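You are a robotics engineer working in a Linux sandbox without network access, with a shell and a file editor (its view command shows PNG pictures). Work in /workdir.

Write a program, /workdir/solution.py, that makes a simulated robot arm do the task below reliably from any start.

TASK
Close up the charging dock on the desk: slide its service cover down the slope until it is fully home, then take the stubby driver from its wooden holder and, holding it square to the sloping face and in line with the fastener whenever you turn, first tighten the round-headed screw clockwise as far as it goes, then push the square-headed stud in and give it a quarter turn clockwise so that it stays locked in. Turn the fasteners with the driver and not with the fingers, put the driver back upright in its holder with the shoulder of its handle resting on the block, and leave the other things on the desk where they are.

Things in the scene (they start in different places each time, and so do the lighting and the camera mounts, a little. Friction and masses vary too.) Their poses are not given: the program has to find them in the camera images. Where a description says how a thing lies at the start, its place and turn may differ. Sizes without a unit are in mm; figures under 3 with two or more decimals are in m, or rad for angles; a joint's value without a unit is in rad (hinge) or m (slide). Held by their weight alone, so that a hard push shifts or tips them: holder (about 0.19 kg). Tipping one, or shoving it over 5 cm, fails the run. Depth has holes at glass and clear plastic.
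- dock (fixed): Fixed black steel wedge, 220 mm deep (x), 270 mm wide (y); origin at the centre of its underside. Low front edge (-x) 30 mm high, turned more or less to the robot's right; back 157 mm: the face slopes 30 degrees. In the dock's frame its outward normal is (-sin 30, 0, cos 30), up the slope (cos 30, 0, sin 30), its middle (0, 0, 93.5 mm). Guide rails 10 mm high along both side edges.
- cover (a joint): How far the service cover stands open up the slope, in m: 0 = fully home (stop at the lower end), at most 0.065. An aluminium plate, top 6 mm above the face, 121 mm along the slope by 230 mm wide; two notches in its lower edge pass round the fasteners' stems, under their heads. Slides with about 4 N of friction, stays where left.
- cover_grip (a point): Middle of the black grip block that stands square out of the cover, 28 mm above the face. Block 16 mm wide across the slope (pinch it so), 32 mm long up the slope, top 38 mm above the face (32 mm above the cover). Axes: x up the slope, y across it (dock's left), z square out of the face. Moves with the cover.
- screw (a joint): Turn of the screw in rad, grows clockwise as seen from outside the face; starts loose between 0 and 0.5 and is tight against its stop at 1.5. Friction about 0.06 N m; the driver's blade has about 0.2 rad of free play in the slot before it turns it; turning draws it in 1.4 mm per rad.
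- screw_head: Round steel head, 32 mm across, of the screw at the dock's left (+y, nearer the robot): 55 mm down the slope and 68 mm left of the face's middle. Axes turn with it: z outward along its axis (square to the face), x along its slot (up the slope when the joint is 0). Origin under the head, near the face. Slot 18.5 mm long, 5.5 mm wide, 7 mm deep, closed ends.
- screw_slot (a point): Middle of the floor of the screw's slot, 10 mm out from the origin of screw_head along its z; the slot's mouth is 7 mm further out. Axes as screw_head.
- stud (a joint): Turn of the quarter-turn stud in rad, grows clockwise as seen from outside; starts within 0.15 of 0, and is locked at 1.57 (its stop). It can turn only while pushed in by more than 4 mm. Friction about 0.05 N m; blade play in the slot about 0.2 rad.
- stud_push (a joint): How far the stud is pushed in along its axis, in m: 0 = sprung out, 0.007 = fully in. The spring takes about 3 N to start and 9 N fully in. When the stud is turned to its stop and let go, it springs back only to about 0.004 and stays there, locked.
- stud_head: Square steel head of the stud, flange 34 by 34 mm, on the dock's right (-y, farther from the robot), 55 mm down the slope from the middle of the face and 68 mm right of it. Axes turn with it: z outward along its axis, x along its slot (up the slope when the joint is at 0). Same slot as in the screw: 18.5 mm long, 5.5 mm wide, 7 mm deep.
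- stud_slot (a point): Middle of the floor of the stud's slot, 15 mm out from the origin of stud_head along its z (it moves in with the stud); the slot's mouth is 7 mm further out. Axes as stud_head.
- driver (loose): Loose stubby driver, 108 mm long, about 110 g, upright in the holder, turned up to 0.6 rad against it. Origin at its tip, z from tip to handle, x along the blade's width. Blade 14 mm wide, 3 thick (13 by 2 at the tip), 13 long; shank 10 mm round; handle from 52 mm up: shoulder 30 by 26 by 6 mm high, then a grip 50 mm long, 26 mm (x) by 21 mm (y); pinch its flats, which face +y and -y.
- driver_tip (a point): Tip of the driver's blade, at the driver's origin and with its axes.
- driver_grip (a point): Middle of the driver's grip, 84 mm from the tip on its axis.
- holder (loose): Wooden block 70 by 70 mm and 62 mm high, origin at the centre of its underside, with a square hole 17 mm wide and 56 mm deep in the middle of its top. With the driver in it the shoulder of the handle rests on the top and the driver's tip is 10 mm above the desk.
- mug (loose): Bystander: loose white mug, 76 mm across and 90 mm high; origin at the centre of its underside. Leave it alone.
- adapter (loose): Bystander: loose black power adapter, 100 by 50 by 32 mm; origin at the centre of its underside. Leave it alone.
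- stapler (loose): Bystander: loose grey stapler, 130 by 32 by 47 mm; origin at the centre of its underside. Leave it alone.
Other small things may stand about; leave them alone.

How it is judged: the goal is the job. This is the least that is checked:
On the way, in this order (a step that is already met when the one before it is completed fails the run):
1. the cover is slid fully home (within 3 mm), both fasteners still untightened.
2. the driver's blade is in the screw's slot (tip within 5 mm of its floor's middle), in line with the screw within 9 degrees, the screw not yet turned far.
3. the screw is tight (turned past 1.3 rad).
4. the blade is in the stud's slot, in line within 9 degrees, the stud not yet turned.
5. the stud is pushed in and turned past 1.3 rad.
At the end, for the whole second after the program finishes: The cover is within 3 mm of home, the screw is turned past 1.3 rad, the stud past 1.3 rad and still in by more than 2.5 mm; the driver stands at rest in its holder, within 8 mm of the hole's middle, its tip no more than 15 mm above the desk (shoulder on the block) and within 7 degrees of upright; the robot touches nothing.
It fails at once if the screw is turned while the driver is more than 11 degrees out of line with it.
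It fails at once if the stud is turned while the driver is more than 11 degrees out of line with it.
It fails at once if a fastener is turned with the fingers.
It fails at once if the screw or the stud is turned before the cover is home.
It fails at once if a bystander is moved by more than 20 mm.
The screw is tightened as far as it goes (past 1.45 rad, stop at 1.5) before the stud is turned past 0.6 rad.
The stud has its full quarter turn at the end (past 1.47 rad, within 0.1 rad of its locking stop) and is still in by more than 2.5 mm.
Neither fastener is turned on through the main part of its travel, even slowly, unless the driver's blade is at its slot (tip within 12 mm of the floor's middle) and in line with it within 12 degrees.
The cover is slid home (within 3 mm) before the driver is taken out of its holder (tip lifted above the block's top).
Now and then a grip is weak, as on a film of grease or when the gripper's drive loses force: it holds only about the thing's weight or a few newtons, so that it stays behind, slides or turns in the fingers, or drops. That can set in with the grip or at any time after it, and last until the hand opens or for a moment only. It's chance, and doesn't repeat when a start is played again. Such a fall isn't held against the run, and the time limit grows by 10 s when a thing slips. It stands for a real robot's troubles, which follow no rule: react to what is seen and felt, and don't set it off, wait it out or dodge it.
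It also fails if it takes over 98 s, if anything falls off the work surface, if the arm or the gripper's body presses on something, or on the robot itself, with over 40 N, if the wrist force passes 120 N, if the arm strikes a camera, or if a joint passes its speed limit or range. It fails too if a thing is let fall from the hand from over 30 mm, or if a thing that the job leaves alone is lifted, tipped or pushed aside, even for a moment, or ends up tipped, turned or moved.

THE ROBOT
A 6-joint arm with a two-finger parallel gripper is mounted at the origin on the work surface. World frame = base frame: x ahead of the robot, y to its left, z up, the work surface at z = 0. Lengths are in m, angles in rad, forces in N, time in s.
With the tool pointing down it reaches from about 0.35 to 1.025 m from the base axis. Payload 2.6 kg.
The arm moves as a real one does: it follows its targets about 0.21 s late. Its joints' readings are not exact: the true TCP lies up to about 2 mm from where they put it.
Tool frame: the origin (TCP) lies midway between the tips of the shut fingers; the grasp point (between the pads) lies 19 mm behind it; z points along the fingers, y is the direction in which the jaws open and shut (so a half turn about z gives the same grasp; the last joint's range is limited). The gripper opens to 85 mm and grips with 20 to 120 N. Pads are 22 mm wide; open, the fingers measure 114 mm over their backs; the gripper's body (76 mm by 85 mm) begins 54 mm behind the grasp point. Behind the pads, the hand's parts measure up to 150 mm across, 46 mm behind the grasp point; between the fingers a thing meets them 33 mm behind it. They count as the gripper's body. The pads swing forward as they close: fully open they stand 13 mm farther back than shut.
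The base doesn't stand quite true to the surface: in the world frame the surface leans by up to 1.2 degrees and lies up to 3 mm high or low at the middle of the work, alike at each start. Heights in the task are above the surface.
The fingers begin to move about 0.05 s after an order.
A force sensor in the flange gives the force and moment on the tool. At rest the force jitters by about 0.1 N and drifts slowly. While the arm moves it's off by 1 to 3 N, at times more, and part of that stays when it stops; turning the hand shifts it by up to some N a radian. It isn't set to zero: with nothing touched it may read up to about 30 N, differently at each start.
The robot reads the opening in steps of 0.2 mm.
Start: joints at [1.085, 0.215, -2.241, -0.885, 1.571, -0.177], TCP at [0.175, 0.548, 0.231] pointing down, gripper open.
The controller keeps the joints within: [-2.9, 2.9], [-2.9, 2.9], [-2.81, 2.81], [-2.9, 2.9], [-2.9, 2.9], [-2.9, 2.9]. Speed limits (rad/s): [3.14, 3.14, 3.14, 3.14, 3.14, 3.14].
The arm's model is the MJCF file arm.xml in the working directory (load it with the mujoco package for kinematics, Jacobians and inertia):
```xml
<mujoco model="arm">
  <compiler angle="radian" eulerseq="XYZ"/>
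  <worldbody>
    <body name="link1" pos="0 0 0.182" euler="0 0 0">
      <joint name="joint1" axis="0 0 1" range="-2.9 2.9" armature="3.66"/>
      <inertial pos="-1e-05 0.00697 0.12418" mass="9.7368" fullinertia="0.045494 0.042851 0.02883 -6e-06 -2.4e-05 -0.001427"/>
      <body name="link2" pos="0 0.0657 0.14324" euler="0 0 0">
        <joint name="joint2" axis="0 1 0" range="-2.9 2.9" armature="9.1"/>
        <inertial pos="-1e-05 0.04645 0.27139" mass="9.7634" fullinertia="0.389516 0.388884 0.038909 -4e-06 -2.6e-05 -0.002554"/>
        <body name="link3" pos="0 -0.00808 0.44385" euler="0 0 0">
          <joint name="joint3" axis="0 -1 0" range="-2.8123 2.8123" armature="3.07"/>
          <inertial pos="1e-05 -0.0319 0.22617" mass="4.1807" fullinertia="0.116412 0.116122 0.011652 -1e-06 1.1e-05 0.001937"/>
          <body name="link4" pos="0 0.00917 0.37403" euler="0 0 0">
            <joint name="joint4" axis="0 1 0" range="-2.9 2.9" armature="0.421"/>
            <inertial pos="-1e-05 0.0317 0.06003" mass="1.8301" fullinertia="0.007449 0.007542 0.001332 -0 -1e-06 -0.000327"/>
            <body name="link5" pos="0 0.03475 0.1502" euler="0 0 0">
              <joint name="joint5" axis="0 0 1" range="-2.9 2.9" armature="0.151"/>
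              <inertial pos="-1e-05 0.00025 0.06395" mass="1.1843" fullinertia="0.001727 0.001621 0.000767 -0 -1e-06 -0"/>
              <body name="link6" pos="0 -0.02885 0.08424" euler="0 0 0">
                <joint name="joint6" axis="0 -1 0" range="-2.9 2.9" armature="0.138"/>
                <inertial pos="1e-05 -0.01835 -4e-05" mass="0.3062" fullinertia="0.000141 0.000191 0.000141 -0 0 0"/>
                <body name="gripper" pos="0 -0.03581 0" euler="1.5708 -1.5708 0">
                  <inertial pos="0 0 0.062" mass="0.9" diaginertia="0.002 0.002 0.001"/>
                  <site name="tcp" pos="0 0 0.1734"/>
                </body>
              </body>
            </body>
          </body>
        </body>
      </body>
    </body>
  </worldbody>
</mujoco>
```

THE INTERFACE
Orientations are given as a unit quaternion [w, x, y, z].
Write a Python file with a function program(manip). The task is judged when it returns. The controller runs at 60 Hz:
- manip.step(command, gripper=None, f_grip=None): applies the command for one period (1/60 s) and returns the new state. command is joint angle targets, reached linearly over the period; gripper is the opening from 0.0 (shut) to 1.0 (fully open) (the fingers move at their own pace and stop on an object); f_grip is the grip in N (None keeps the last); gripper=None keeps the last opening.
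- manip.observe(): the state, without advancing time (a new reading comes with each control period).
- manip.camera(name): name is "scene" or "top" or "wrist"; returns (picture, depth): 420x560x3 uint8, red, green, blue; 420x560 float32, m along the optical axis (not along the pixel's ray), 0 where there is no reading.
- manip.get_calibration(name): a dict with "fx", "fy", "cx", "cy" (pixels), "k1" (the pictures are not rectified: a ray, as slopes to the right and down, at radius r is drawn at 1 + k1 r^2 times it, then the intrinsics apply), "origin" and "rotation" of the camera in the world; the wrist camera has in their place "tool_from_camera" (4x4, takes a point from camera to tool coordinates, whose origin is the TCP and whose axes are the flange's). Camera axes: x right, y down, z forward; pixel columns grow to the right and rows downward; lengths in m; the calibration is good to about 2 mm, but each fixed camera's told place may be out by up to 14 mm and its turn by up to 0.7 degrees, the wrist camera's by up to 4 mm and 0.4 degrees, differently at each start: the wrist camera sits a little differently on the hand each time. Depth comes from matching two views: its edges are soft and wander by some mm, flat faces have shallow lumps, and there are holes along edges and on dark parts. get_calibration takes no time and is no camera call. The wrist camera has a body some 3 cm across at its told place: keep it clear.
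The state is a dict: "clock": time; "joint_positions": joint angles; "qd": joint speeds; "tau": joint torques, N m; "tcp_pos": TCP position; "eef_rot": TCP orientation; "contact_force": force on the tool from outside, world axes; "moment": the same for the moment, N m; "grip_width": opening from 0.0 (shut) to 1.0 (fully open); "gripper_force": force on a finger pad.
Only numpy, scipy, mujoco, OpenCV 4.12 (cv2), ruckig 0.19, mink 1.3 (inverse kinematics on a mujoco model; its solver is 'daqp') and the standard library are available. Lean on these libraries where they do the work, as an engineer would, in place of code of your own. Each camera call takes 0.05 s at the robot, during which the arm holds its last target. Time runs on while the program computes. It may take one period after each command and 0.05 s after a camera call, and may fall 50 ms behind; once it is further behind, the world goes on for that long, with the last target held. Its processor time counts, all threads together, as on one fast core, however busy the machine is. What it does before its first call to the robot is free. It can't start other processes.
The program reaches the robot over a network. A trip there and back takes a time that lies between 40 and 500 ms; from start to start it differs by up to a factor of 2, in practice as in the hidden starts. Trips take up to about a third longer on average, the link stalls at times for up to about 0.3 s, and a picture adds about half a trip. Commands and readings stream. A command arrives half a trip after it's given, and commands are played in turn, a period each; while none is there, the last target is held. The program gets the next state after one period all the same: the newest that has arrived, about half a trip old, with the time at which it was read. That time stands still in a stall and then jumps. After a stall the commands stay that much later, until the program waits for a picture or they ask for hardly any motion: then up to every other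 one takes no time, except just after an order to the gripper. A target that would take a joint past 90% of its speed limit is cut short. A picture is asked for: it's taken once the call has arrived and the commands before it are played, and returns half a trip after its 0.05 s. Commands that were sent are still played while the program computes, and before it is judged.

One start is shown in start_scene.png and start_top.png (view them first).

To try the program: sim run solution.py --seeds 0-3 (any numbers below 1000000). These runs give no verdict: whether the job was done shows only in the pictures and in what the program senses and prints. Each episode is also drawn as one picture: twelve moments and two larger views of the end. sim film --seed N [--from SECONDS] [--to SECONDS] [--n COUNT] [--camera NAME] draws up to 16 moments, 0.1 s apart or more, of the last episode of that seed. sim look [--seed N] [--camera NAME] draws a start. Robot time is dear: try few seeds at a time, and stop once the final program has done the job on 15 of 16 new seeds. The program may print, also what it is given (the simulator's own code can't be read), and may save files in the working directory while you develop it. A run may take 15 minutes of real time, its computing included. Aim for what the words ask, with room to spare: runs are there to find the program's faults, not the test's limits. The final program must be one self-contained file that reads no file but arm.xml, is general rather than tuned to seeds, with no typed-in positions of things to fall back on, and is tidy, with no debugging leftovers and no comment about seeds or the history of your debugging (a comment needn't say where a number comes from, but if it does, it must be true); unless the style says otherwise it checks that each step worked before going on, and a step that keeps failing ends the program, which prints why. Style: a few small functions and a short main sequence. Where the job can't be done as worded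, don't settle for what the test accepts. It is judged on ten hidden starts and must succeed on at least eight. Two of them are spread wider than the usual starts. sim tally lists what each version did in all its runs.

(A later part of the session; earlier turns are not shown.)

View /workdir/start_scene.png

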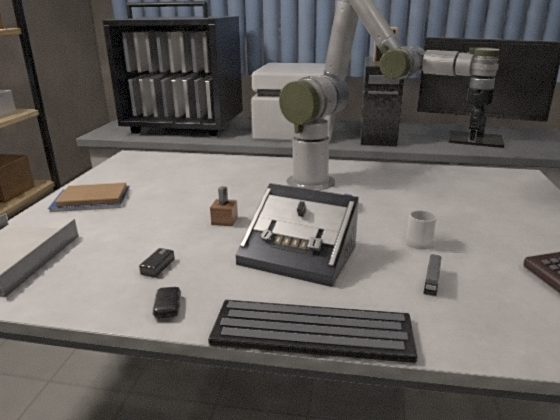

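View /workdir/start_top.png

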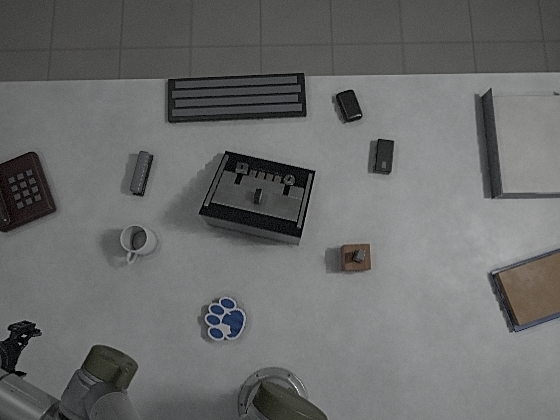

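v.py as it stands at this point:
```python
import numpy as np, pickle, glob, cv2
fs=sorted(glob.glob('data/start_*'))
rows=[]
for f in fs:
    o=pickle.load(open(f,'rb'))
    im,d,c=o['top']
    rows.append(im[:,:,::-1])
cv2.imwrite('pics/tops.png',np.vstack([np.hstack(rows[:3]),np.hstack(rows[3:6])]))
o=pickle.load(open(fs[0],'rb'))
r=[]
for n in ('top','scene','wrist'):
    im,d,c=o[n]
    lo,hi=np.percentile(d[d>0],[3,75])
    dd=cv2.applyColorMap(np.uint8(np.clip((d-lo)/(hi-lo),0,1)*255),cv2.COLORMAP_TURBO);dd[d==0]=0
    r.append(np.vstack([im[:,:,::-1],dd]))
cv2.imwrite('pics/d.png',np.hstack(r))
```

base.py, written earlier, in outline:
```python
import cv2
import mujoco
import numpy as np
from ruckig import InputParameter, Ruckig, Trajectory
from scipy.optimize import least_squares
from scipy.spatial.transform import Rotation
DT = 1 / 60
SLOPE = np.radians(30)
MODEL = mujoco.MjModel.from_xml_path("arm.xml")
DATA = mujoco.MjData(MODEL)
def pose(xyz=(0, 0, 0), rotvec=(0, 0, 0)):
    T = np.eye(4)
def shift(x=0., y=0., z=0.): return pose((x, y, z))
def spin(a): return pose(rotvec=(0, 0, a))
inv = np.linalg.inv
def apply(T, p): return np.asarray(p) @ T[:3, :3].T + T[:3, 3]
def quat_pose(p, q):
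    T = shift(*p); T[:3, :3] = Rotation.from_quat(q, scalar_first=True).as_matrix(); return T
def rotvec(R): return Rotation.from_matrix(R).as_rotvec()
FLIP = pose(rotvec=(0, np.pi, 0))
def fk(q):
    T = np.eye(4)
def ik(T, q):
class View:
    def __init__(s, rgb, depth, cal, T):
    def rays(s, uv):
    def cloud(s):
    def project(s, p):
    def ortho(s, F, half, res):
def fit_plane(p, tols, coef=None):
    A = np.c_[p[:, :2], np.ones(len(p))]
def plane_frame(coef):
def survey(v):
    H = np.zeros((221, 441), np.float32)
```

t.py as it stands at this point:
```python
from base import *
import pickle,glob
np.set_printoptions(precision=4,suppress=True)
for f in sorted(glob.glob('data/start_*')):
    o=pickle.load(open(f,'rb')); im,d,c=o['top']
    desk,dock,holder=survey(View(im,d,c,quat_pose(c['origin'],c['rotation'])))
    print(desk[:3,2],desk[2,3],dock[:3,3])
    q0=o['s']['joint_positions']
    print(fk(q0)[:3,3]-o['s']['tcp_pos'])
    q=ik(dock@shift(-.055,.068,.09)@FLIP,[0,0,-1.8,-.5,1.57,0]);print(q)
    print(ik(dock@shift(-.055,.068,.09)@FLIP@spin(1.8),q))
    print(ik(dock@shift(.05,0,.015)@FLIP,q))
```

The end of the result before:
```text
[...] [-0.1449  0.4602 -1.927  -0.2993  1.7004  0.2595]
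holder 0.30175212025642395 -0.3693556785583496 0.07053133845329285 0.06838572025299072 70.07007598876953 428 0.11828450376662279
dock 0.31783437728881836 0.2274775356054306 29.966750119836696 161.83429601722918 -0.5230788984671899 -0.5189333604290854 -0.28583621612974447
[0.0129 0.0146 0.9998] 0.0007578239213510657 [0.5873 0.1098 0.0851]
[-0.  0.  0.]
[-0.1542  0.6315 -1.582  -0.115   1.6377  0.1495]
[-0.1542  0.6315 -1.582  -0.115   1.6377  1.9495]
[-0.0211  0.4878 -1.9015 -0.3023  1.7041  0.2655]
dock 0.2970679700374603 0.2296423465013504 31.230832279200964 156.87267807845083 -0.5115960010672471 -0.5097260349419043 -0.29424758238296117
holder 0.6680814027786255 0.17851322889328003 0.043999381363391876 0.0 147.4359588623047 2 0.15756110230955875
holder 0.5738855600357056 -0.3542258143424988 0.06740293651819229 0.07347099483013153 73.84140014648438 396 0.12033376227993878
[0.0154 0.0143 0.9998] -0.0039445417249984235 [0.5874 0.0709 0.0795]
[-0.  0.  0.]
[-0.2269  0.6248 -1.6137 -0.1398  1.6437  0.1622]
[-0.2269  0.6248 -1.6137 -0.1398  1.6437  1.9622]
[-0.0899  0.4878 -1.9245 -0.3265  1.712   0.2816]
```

```bash
cd /workdir; cat > p1.py <<'E'
import pickle, os, time
class Robot:
    def __init__(s, manip):
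        s.m = manip; s.state = manip.observe(); s.q = np.array(s.state['joint_positions']); s.log=[]
    def step(s, q=None, **k):
        if q is not None: s.q = q
        s.state = s.m.step(s.q, **k); s.log.append((s.q.copy(), s.state))
    def wait(s, t, **k):
        for _ in range(int(t/DT)): s.step(**k)
    def joints(s, q):
        i = InputParameter(6); i.current_position = s.q; i.target_position = q
        i.max_velocity=[1.5]*6; i.max_acceleration=[3]*6; i.max_jerk=[20]*6
        tr = Trajectory(6); Ruckig(6).calculate(i, tr)
        for t in np.arange(DT, tr.duration+DT, DT): s.step(np.array(tr.at_time(min(t,tr.duration))[0]))
    def go(s, T): s.joints(ik(T, s.q))
    def look(s, name):
        im, d = s.m.camera(name); c = s.m.get_calibration(name); s.step()
        if name == 'wrist': return View(im, d, c, fk(s.state['joint_positions']) @ c['tool_from_camera'])
        return View(im, d, c, quat_pose(c['origin'], c['rotation']))
def program(manip):
    r = Robot(manip); out={}
    def snap(n):
        v=r.look('wrist'); out[n]=(v.rgb,v.depth,v.cal,fk(r.state['joint_positions']))
    desk,dock,holder = survey(r.look('top'))
    out['survey']=desk,dock,holder
    snap('start')
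    r.go(shift(z=.1)@fk(r.q))
    r.joints(ik(dock@shift(-.03,0,.15)@FLIP,[0,0,-1.8,-.5,1.57,0])); r.wait(1.2); snap('d0')
    r.go(dock@shift(-.03,0,.08)@FLIP); r.wait(1); snap('d1')
    r.go(dock@shift(-.055,.068,.06)@FLIP); r.wait(1); snap('s0')
    r.go(dock@shift(-.055,.068,.06)@FLIP@spin(1.57)); r.wait(1); snap('s1')
    r.go(dock@shift(-.055,.068,.06)@FLIP@spin(-1.57)); r.wait(1); snap('s2')
    r.go(dock@shift(-.055,-.068,.06)@FLIP); r.wait(1); snap('u0')
    r.wait(1,gripper=0.); snap('closed')
    r.wait(1,gripper=.25); snap('quarter')
    r.go(dock@shift(-.03,0,.15)@FLIP); r.wait(.1,gripper=1.)
    H=desk@shift(*apply(inv(desk),holder[:3,3]))@spin(np.pi)
    r.go(H@shift(0,0,.16)@FLIP); r.wait(1); snap('h0')
    r.go(H@shift(0,0,.08)@FLIP); r.wait(1); snap('h1')
    r.go(H@shift(0,0,.08)@FLIP@spin(1.57)); r.wait(1); snap('h2')
    out['log']=r.log
    pickle.dump(out,open(f'data/p1_{dock[0,3]:.3f}.pkl','wb'))
E
cat base.py p1.py > probe1.py; sim run probe1.py --seeds 0-2; ls data pics
```

```text
seed 0: ran (29.34 s, 0.12 s of it while the program computed)
  peaks (forces smoothed over 0.04 s; joint_speed as a share of its limit): {'wrist_N': 2.71, 'joint_speed': 0.48}
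  printed:
    dock 0.30426421761512756 0.23156476020812988 32.07285310481972 154.97088659554487 -0.5141699340819166 -0.5069384929995218 -0.28210964810512756
    holder 0.4772230386734009 -0.4229506552219391 0.06722315400838852 0.07440464198589325 12.66201400756836 422 0.1220822111752526
seed 1: ran (29.26 s, 0.14 s of it while the program computed)
  peaks (forces smoothed over 0.04 s; joint_speed as a share of its limit): {'wrist_N': 2.85, 'joint_speed': 0.48}
  printed:
    holder 0.3477787673473358 -0.31692636013031006 0.0690314918756485 0.0677131786942482 84.98543548583984 410 0.12044778824683416
    dock 0.22787757217884064 0.31201305985450745 31.22105554628885 -174.57582600971514 -0.5634262578261646 -0.5587245599529939 -0.09353156836003118
seed 2: ran (29.27 s, 0.09 s of it while the program computed)
  peaks (forces smoothed over 0.04 s; joint_speed as a share of its limit): {'wrist_N': 2.56, 'joint_speed': 0.48}
  printed:
    dock 0.309440940618515 0.22801299393177032 32.57317330616237 157.4449167531896 -0.497858679263999 -0.49208955525465337 -0.2544995734804284
    holder 0.5915712118148804 0.001994701102375984 0.04978581890463829 0.00033917094697244465 67.91242980957031 3 0.1604855480777288
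    holder 0.5315091609954834 -0.26160457730293274 0.0686524510383606 0.08026839047670364 65.20156860351562 412 0.11835922547661756
seed 0 drawn, picture: /workdir/pics/film_9_0.png
seed 1 drawn, picture: /workdir/pics/film_9_1.png
seed 2 drawn, picture: /workdir/pics/film_9_2.png
3 run
data:
p1_0.553.pkl
p1_0.558.pkl
p1_0.587.pkl
start_0_48110.pkl
start_1_48287.pkl
start_2_48303.pkl
start_3_48363.pkl
start_4_56102.pkl
start_5_56646.pkl

pics:
d.png
film_9_0.png
film_9_1.png
film_9_2.png
tops.png
```

```bash
cd /workdir; cat > v.py <<'E'
import numpy as np, pickle, glob, cv2,sys
o=pickle.load(open(sys.argv[1],'rb'))
def dv(d):
    lo,hi=np.percentile(d[d>0],[25,97])
    dd=cv2.applyColorMap(np.uint8(np.clip((d-lo)/(hi-lo),0,1)*255),cv2.COLORMAP_TURBO);dd[d==0]=0
    return dd
ns=['d0','d1','s0','s1','u0','closed','h0','h1','h2']
g=lambda L:np.vstack([np.hstack(L[i:i+3]) for i in range(0,9,3)])
cv2.imwrite('pics/a.png',g([o[n][0][:,:,::-1] for n in ns]))
cv2.imwrite('pics/b.png',g([dv(o[n][1]) for n in ns]))
E
python v.py data/p1_0.587.pkl
```

View /workdir/pics/a.png

View /workdir/pics/b.png

View /workdir/pics/film_9_0.png

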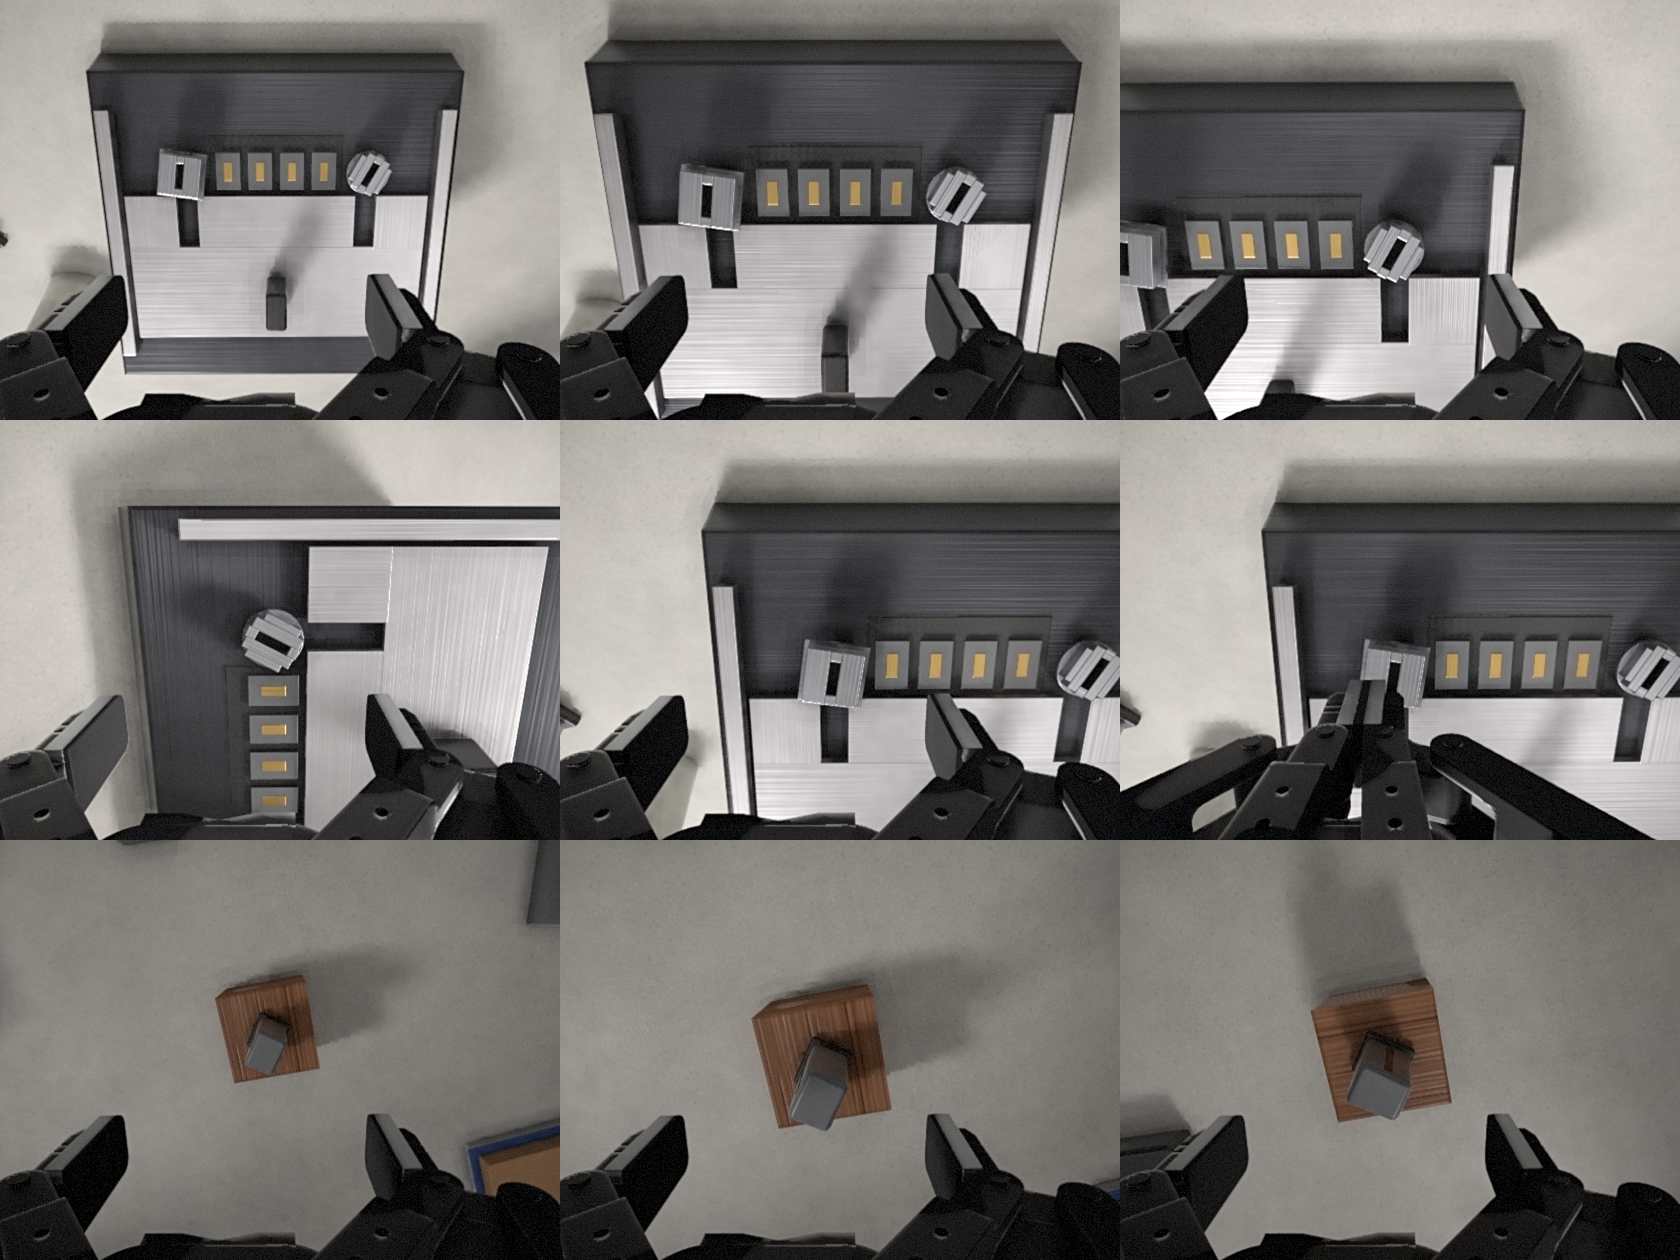

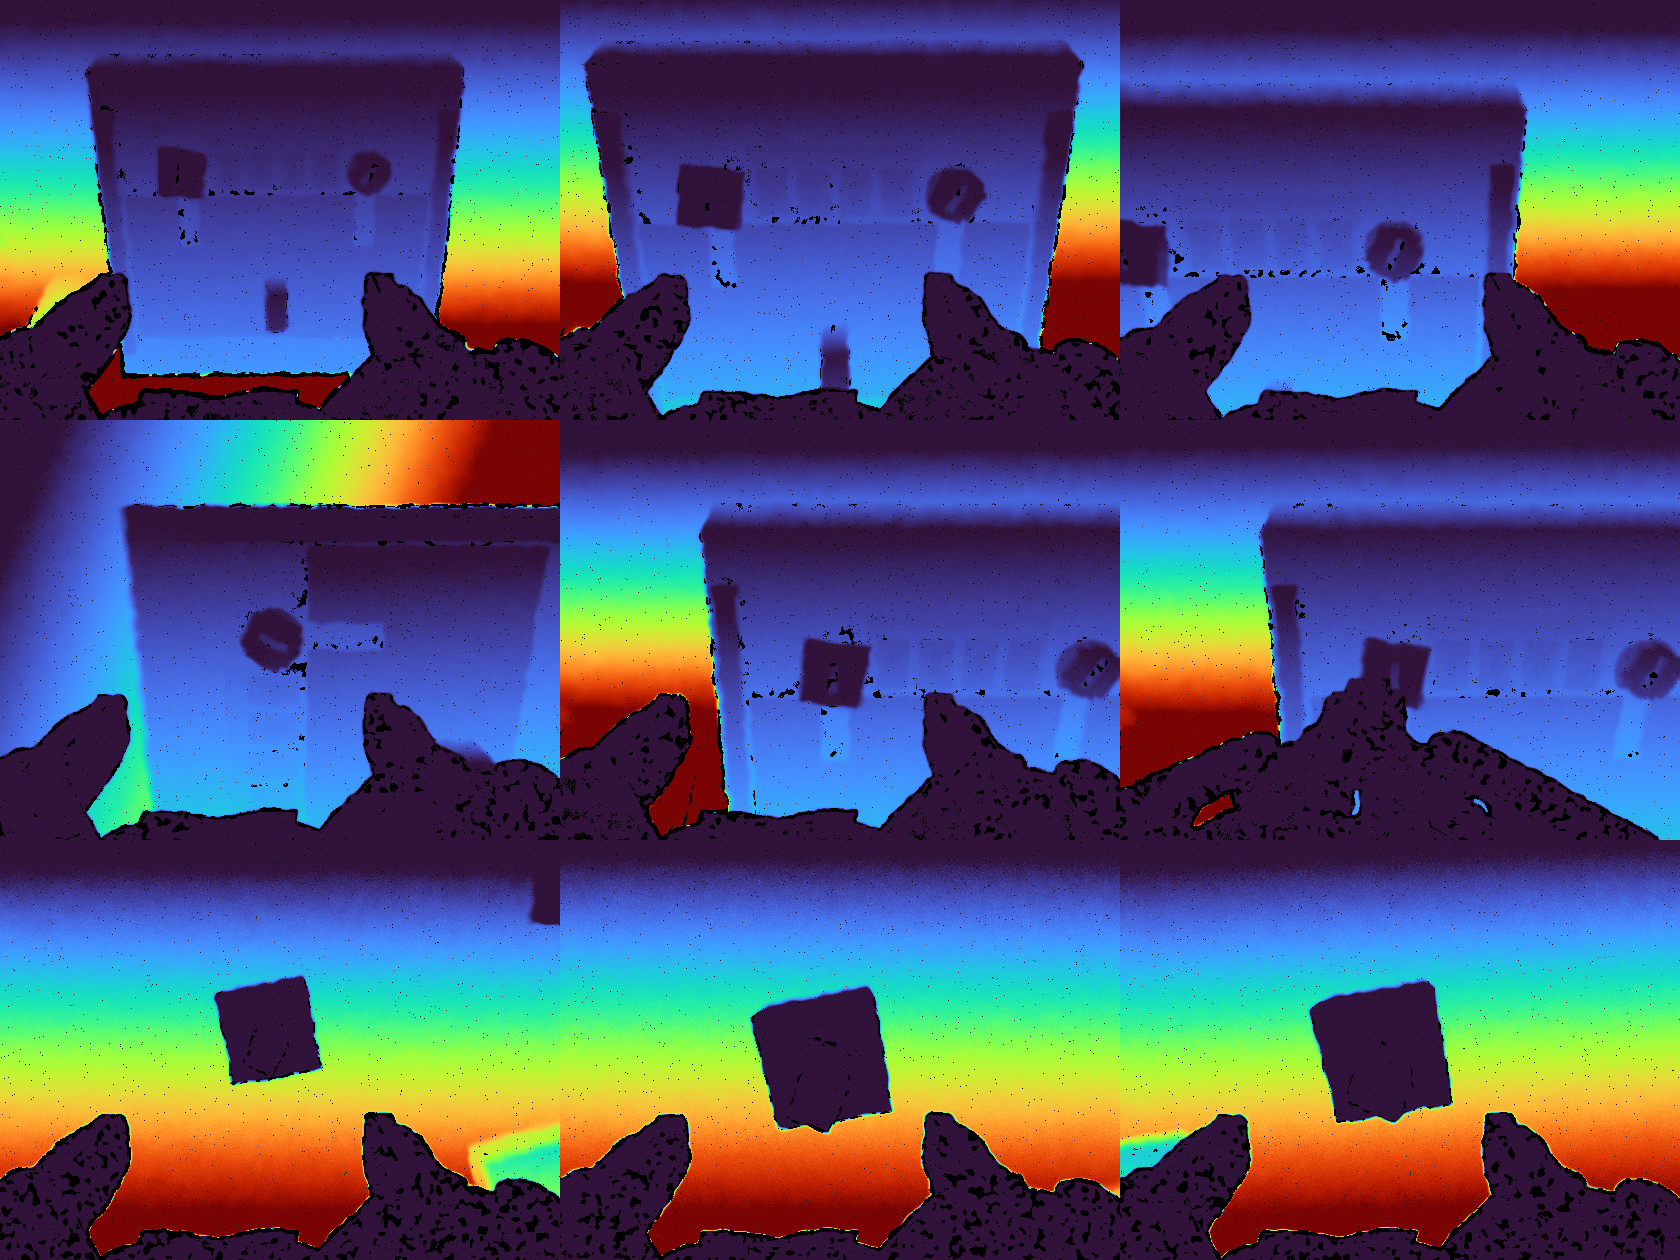

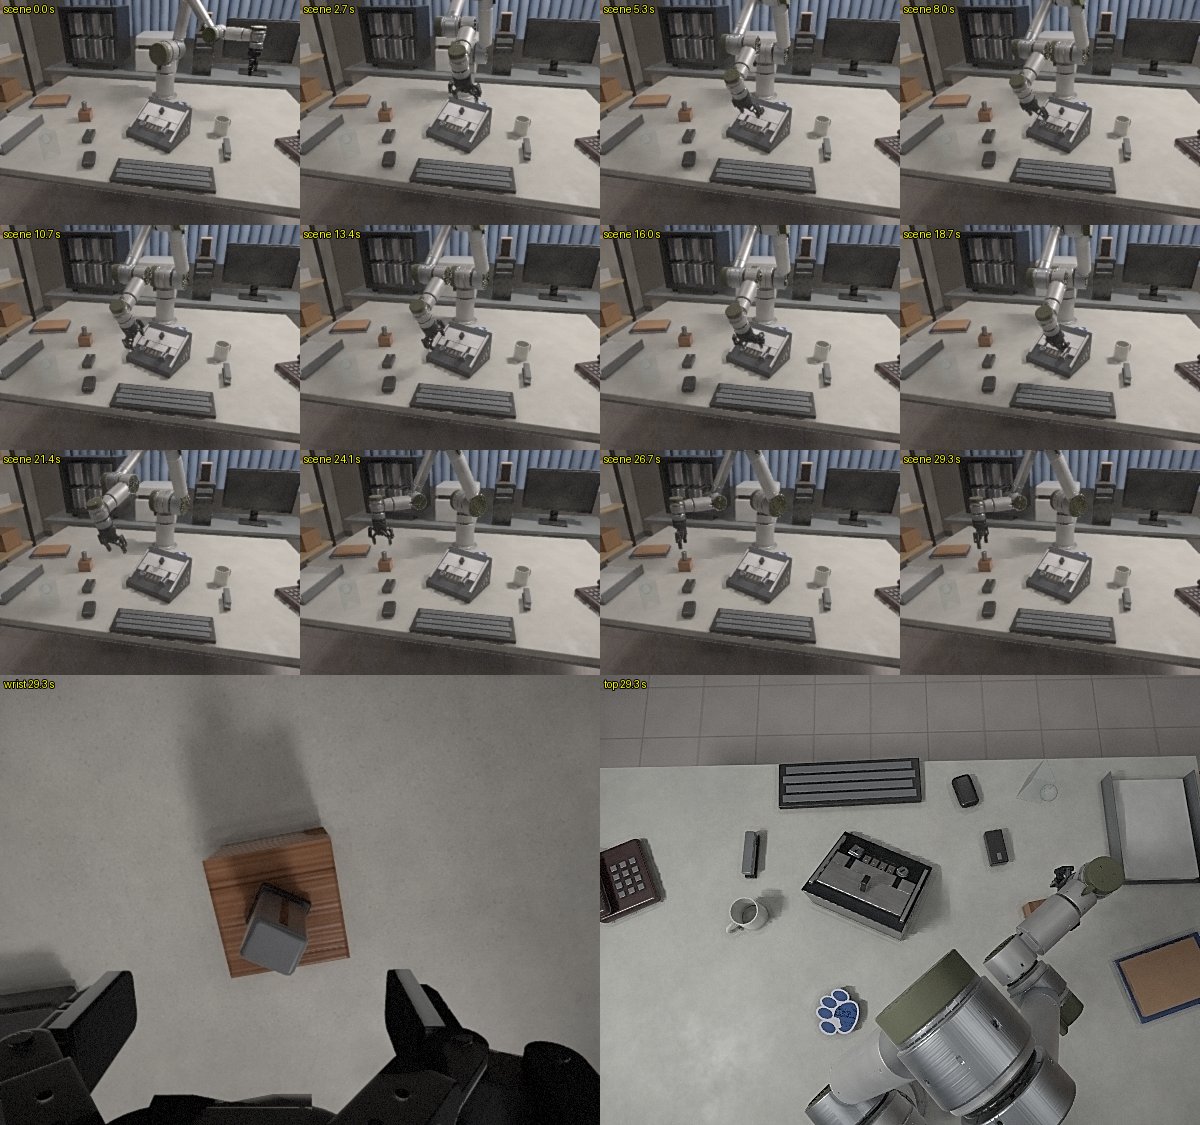

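```bash
cd /workdir; cat > plot.py <<'E'
import numpy as np, cv2
def plot(t, panels, fn, W=1600, H=190):
    cols=[(0,0,220),(0,160,0),(220,0,0),(0,160,200),(200,0,200),(90,90,90)]
    ims=[]
    for name,Y in panels:
        Y=np.asarray(Y,float).reshape(len(t),-1); im=np.full((H,W,3),255,np.uint8)
        lo,hi=np.nanmin(Y),np.nanmax(Y); hi+=1e-9
        X=(t-t[0])/(t[-1]-t[0])*(W-70)+60
        st=1 if t[-1]-t[0]<30 else 5
        for s in np.arange(np.ceil(t[0]/st)*st,t[-1],st):
            x=int((s-t[0])/(t[-1]-t[0])*(W-70)+60); cv2.line(im,(x,0),(x,H),(225,225,225)); cv2.putText(im,f'{s:.0f}',(x,H-2),0,.35,(0,0,0))
        for v in np.linspace(lo,hi,5):
            y=int(H-15-(v-lo)/(hi-lo)*(H-30)); cv2.line(im,(60,y),(W,y),(225,225,225)); cv2.putText(im,f'{v:.3g}',(2,y+3),0,.38,(0,0,0))
        for j in range(Y.shape[1]):
            cv2.polylines(im,[np.int32(np.c_[X,H-15-(Y[:,j]-lo)/(hi-lo)*(H-30)])],False,cols[j%6],1,cv2.LINE_AA)
        cv2.putText(im,name,(70,12),0,.45,(0,0,0)); ims.append(im)
    cv2.imwrite(fn,np.vstack(ims))
E
cat > t.py <<'E'
from base import *
from plot import plot
import pickle,glob
np.set_printoptions(precision=2,suppress=True,linewidth=150)
for f in sorted(glob.glob('data/p1_*')):
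    o=pickle.load(open(f,'rb'))
    desk,dock,holder=o['survey']
    print(f)
    for n in ['start','d0','d1','s0','s1','s2','u0','h0','h1','h2']:
        im,d,c,T=o[n]; v=View(im,d,c,T@c['tool_from_camera'])
        p,col=v.cloud()
        if n[0] in 'dsu' and n!='start':
            p=apply(inv(dock),p); k=(abs(p[:,1])<.11)&(p[:,0]<-.08)&(p[:,0]>-.115)&(abs(p[:,2])<.03)
            co=fit_plane(p[k],(.02,.004,.002))
            k=(abs(p[:,1])<.11)&(p[:,0]>-.02)&(p[:,0]<.07)&(abs(p[:,2])<.03)
            co2=fit_plane(p[k],(.02,.004,.002))
            print(n,np.degrees(co[:2]),1000*co@[-.095,0,1],np.degrees(co2[:2]),1000*co2@[0,0,1],end=' ')
            F=dock@plane_frame(co2)
            r=[]
            for y,h in((.068,.011),(-.068,.016)):
                q=apply(inv(F)@dock,p); k=(np.hypot(q[:,0]+.055,q[:,1]-y)<.035)&(q[:,2]>h-.004)&(q[:,2]<.03)
                if k.sum()>200: r+=list(1000*np.median(q[k],0))
            print(np.array(r))
        else:
            k=abs(p[:,2])<.03; co=fit_plane(p[k],(.02,.004,.002)); q=apply(inv(plane_frame(co)),p)
            print(n,np.degrees(co[:2]),1000*co@[.5,-.1,1],end=' ')
            if n!='start':
                k=np.hypot(*(p[:,:2]-holder[:2,3]).T)<.06
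                for h in (.062,.118):
                    kk=k&(abs(q[:,2]-h)<.005); R=cv2.minAreaRect(np.float32(q[kk,:2]*1000)); print(np.array([*R[0],*R[1],R[2],1000*np.median(q[kk,2])]),end='')
            print()
L=o['log']; t=np.array([s['clock'] for q,s in L]); Q=np.array([q for q,s in L]); A=np.array([s['joint_positions'] for q,s in L])
E=np.array([s['tcp_pos']-fk(q)[:3,3] for q,s in L])
plot(t,[('q',Q),('err mrad',np.clip((A-Q)*1e3,-10,10)),('tcp err',np.clip(E*1e3,-8,8)),('F',[s['contact_force'] for q,s in L]),('M',[s['moment'] for q,s in L]),('grip',[s['grip_width'] for q,s in L])],'pics/a.png')
E
python t.py
```

View /workdir/pics/a.png

```text
data/p1_0.553.pkl
start [-0.59 -0.73] 2.279721953182996 
d0 [0.27 0.1 ] 9.68339567059991 [-0.21  0.08] 14.842575979346188 [-58.29  87.99  10.51 -60.33 -48.47  16.05]
d1 [0.27 0.1 ] 9.299854195310225 [-0.22  0.14] 14.49177631273531 [-58.56  88.1   10.53 -60.44 -49.14  16.22]
s0 [0.45 0.09] 9.102929969945015 [-0.17  0.14] 14.252669977628376 [-59.    88.95  10.61 -58.93 -40.88  16.07]
s1 [ 0.87 -0.08] 9.514201804358379 [-0.34 -0.03] 14.388360941337558 [-61.13  90.11  10.67]
s2 [0.25 0.21] 9.03555821291683 [-0.31  0.23] 14.086094883667714 [-56.38  90.53  10.59 -55.98 -35.36  16.12]
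u0 [0.34 0.08] 9.128606421961072 [-0.24 -0.1 ] 14.2294984592188 [-55.75  76.69  10.21 -61.03 -49.75  15.98]
h0 [-0.63 -1.09] 2.592562903668538 [ 358.33 -340.44   69.87   70.46   85.5    61.7 ][ 359.21 -340.08   18.83   24.56   87.28  117.03]
h1 [-0.64 -1.09] 2.198954337423711 [ 358.06 -339.91   70.35   70.74   85.52   61.72][ 348.61 -351.76   59.9    29.75   50.56  117.01]
h2 [-0.52 -1.01] 2.7684900540126876 [ 362.84 -340.55   70.83   70.73   86.37   61.76][ 333.48 -322.03   29.24   99.22   55.69  117.01]
data/p1_0.558.pkl
start [-0.3  -0.71] -0.41847440956429016 
d0 [-0.    0.44] -12.874815602186619 [0.51 0.49] -7.497557140416134 [-46.79  79.05  11.1  -48.05 -55.65  16.68]
d1 [-0.07  0.45] -12.69812420228509 [0.45 0.53] -7.2668466822957765 [-46.43  79.42  11.18 -48.18 -55.95  16.71]
s0 [-0.01  0.47] -13.01643140682344 [0.64 0.52] -7.739429405404556 [-47.83  79.45  11.45 -47.51 -52.18  16.96]
s1 [0.18 0.25] -12.904411460980912 [0.46 0.19] -6.851592441925018 [-47.93  77.18  11.04]
s2 [-0.3   0.21] -12.5616025413902 [-0.17  0.22] -7.303293996882425 [-50.43  80.76  10.84 -51.76 -40.81  15.32]
u0 [-0.11  0.41] -12.519987754769394 [1.35 0.54] -7.426247506951643 [-46.21  79.37  12.02 -48.04 -57.01  17.72]
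h0 [-0.44 -1.31] -1.7858889682732935 [ 521.41 -268.57   70.38   71.91   69.36   62.22][ 522.37 -268.87   19.79   25.55   45.02  117.83]
h1 [-0.46 -1.29] -1.8212305671043316 [ 518.76 -266.99   71.09   78.04   68.79   62.16][ 514.76 -285.64   63.87   29.21   69.67  117.9 ]
h2 [-0.72 -1.05] -0.9483940008527321 [ 523.48 -262.79   73.95   70.42   68.51   62.13][ 507.19 -251.98   22.96   65.99   51.81  117.88]
data/p1_0.587.pkl
start [-0.8  -0.64] -1.155627363807727 
d0 [-0.36 -0.14] -3.630985921459771 [-0.22 -0.14] 1.6443613153997152 [-45.68  76.57  10.28 -46.46 -58.28  16.  ]
d1 [-0.4  -0.15] -3.736730658163887 [-0.24 -0.11] 1.5755387673292989 [-46.16  76.42  10.24 -45.56 -58.79  16.07]
s0 [-0.31 -0.1 ] -3.4028648678467635 [-0.27 -0.12] 1.876005297146641 [-45.72  78.33  10.38 -44.69 -50.17  15.9 ]
s1 [-0.66  0.04] -3.370134291799895 [-0.61  0.05] 1.4009557249770528 [-46.11  75.96  10.35]
s2 [-0.26  0.19] -3.9199477294081673 [-0.09  0.21] 1.6387843710377834 [-48.07  77.98  10.35]
u0 [-0.32 -0.18] -4.054253810431753 [-0.28 -0.18] 1.1750036922730807 [-45.39  75.86  10.29 -45.96 -58.48  16.09]
h0 [-0.58 -0.88] 2.5574248548618783 [ 473.12 -426.27   71.79   69.75    9.86   61.95][ 474.52 -426.13   21.13   26.12   64.03  117.51]
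h1 [-0.6  -0.85] 2.3501521794373876 [ 472.6  -426.1    72.63   70.6    10.14   62.01][ 465.43 -446.61   64.67   26.84   68.23  117.5 ]
h2 [-0.28 -1.02] 1.5215069552401792 [ 474.79 -420.98   71.1    76.75   10.81   61.99][ 477.4  -422.17  117.65   30.31    0.15  117.57]
```

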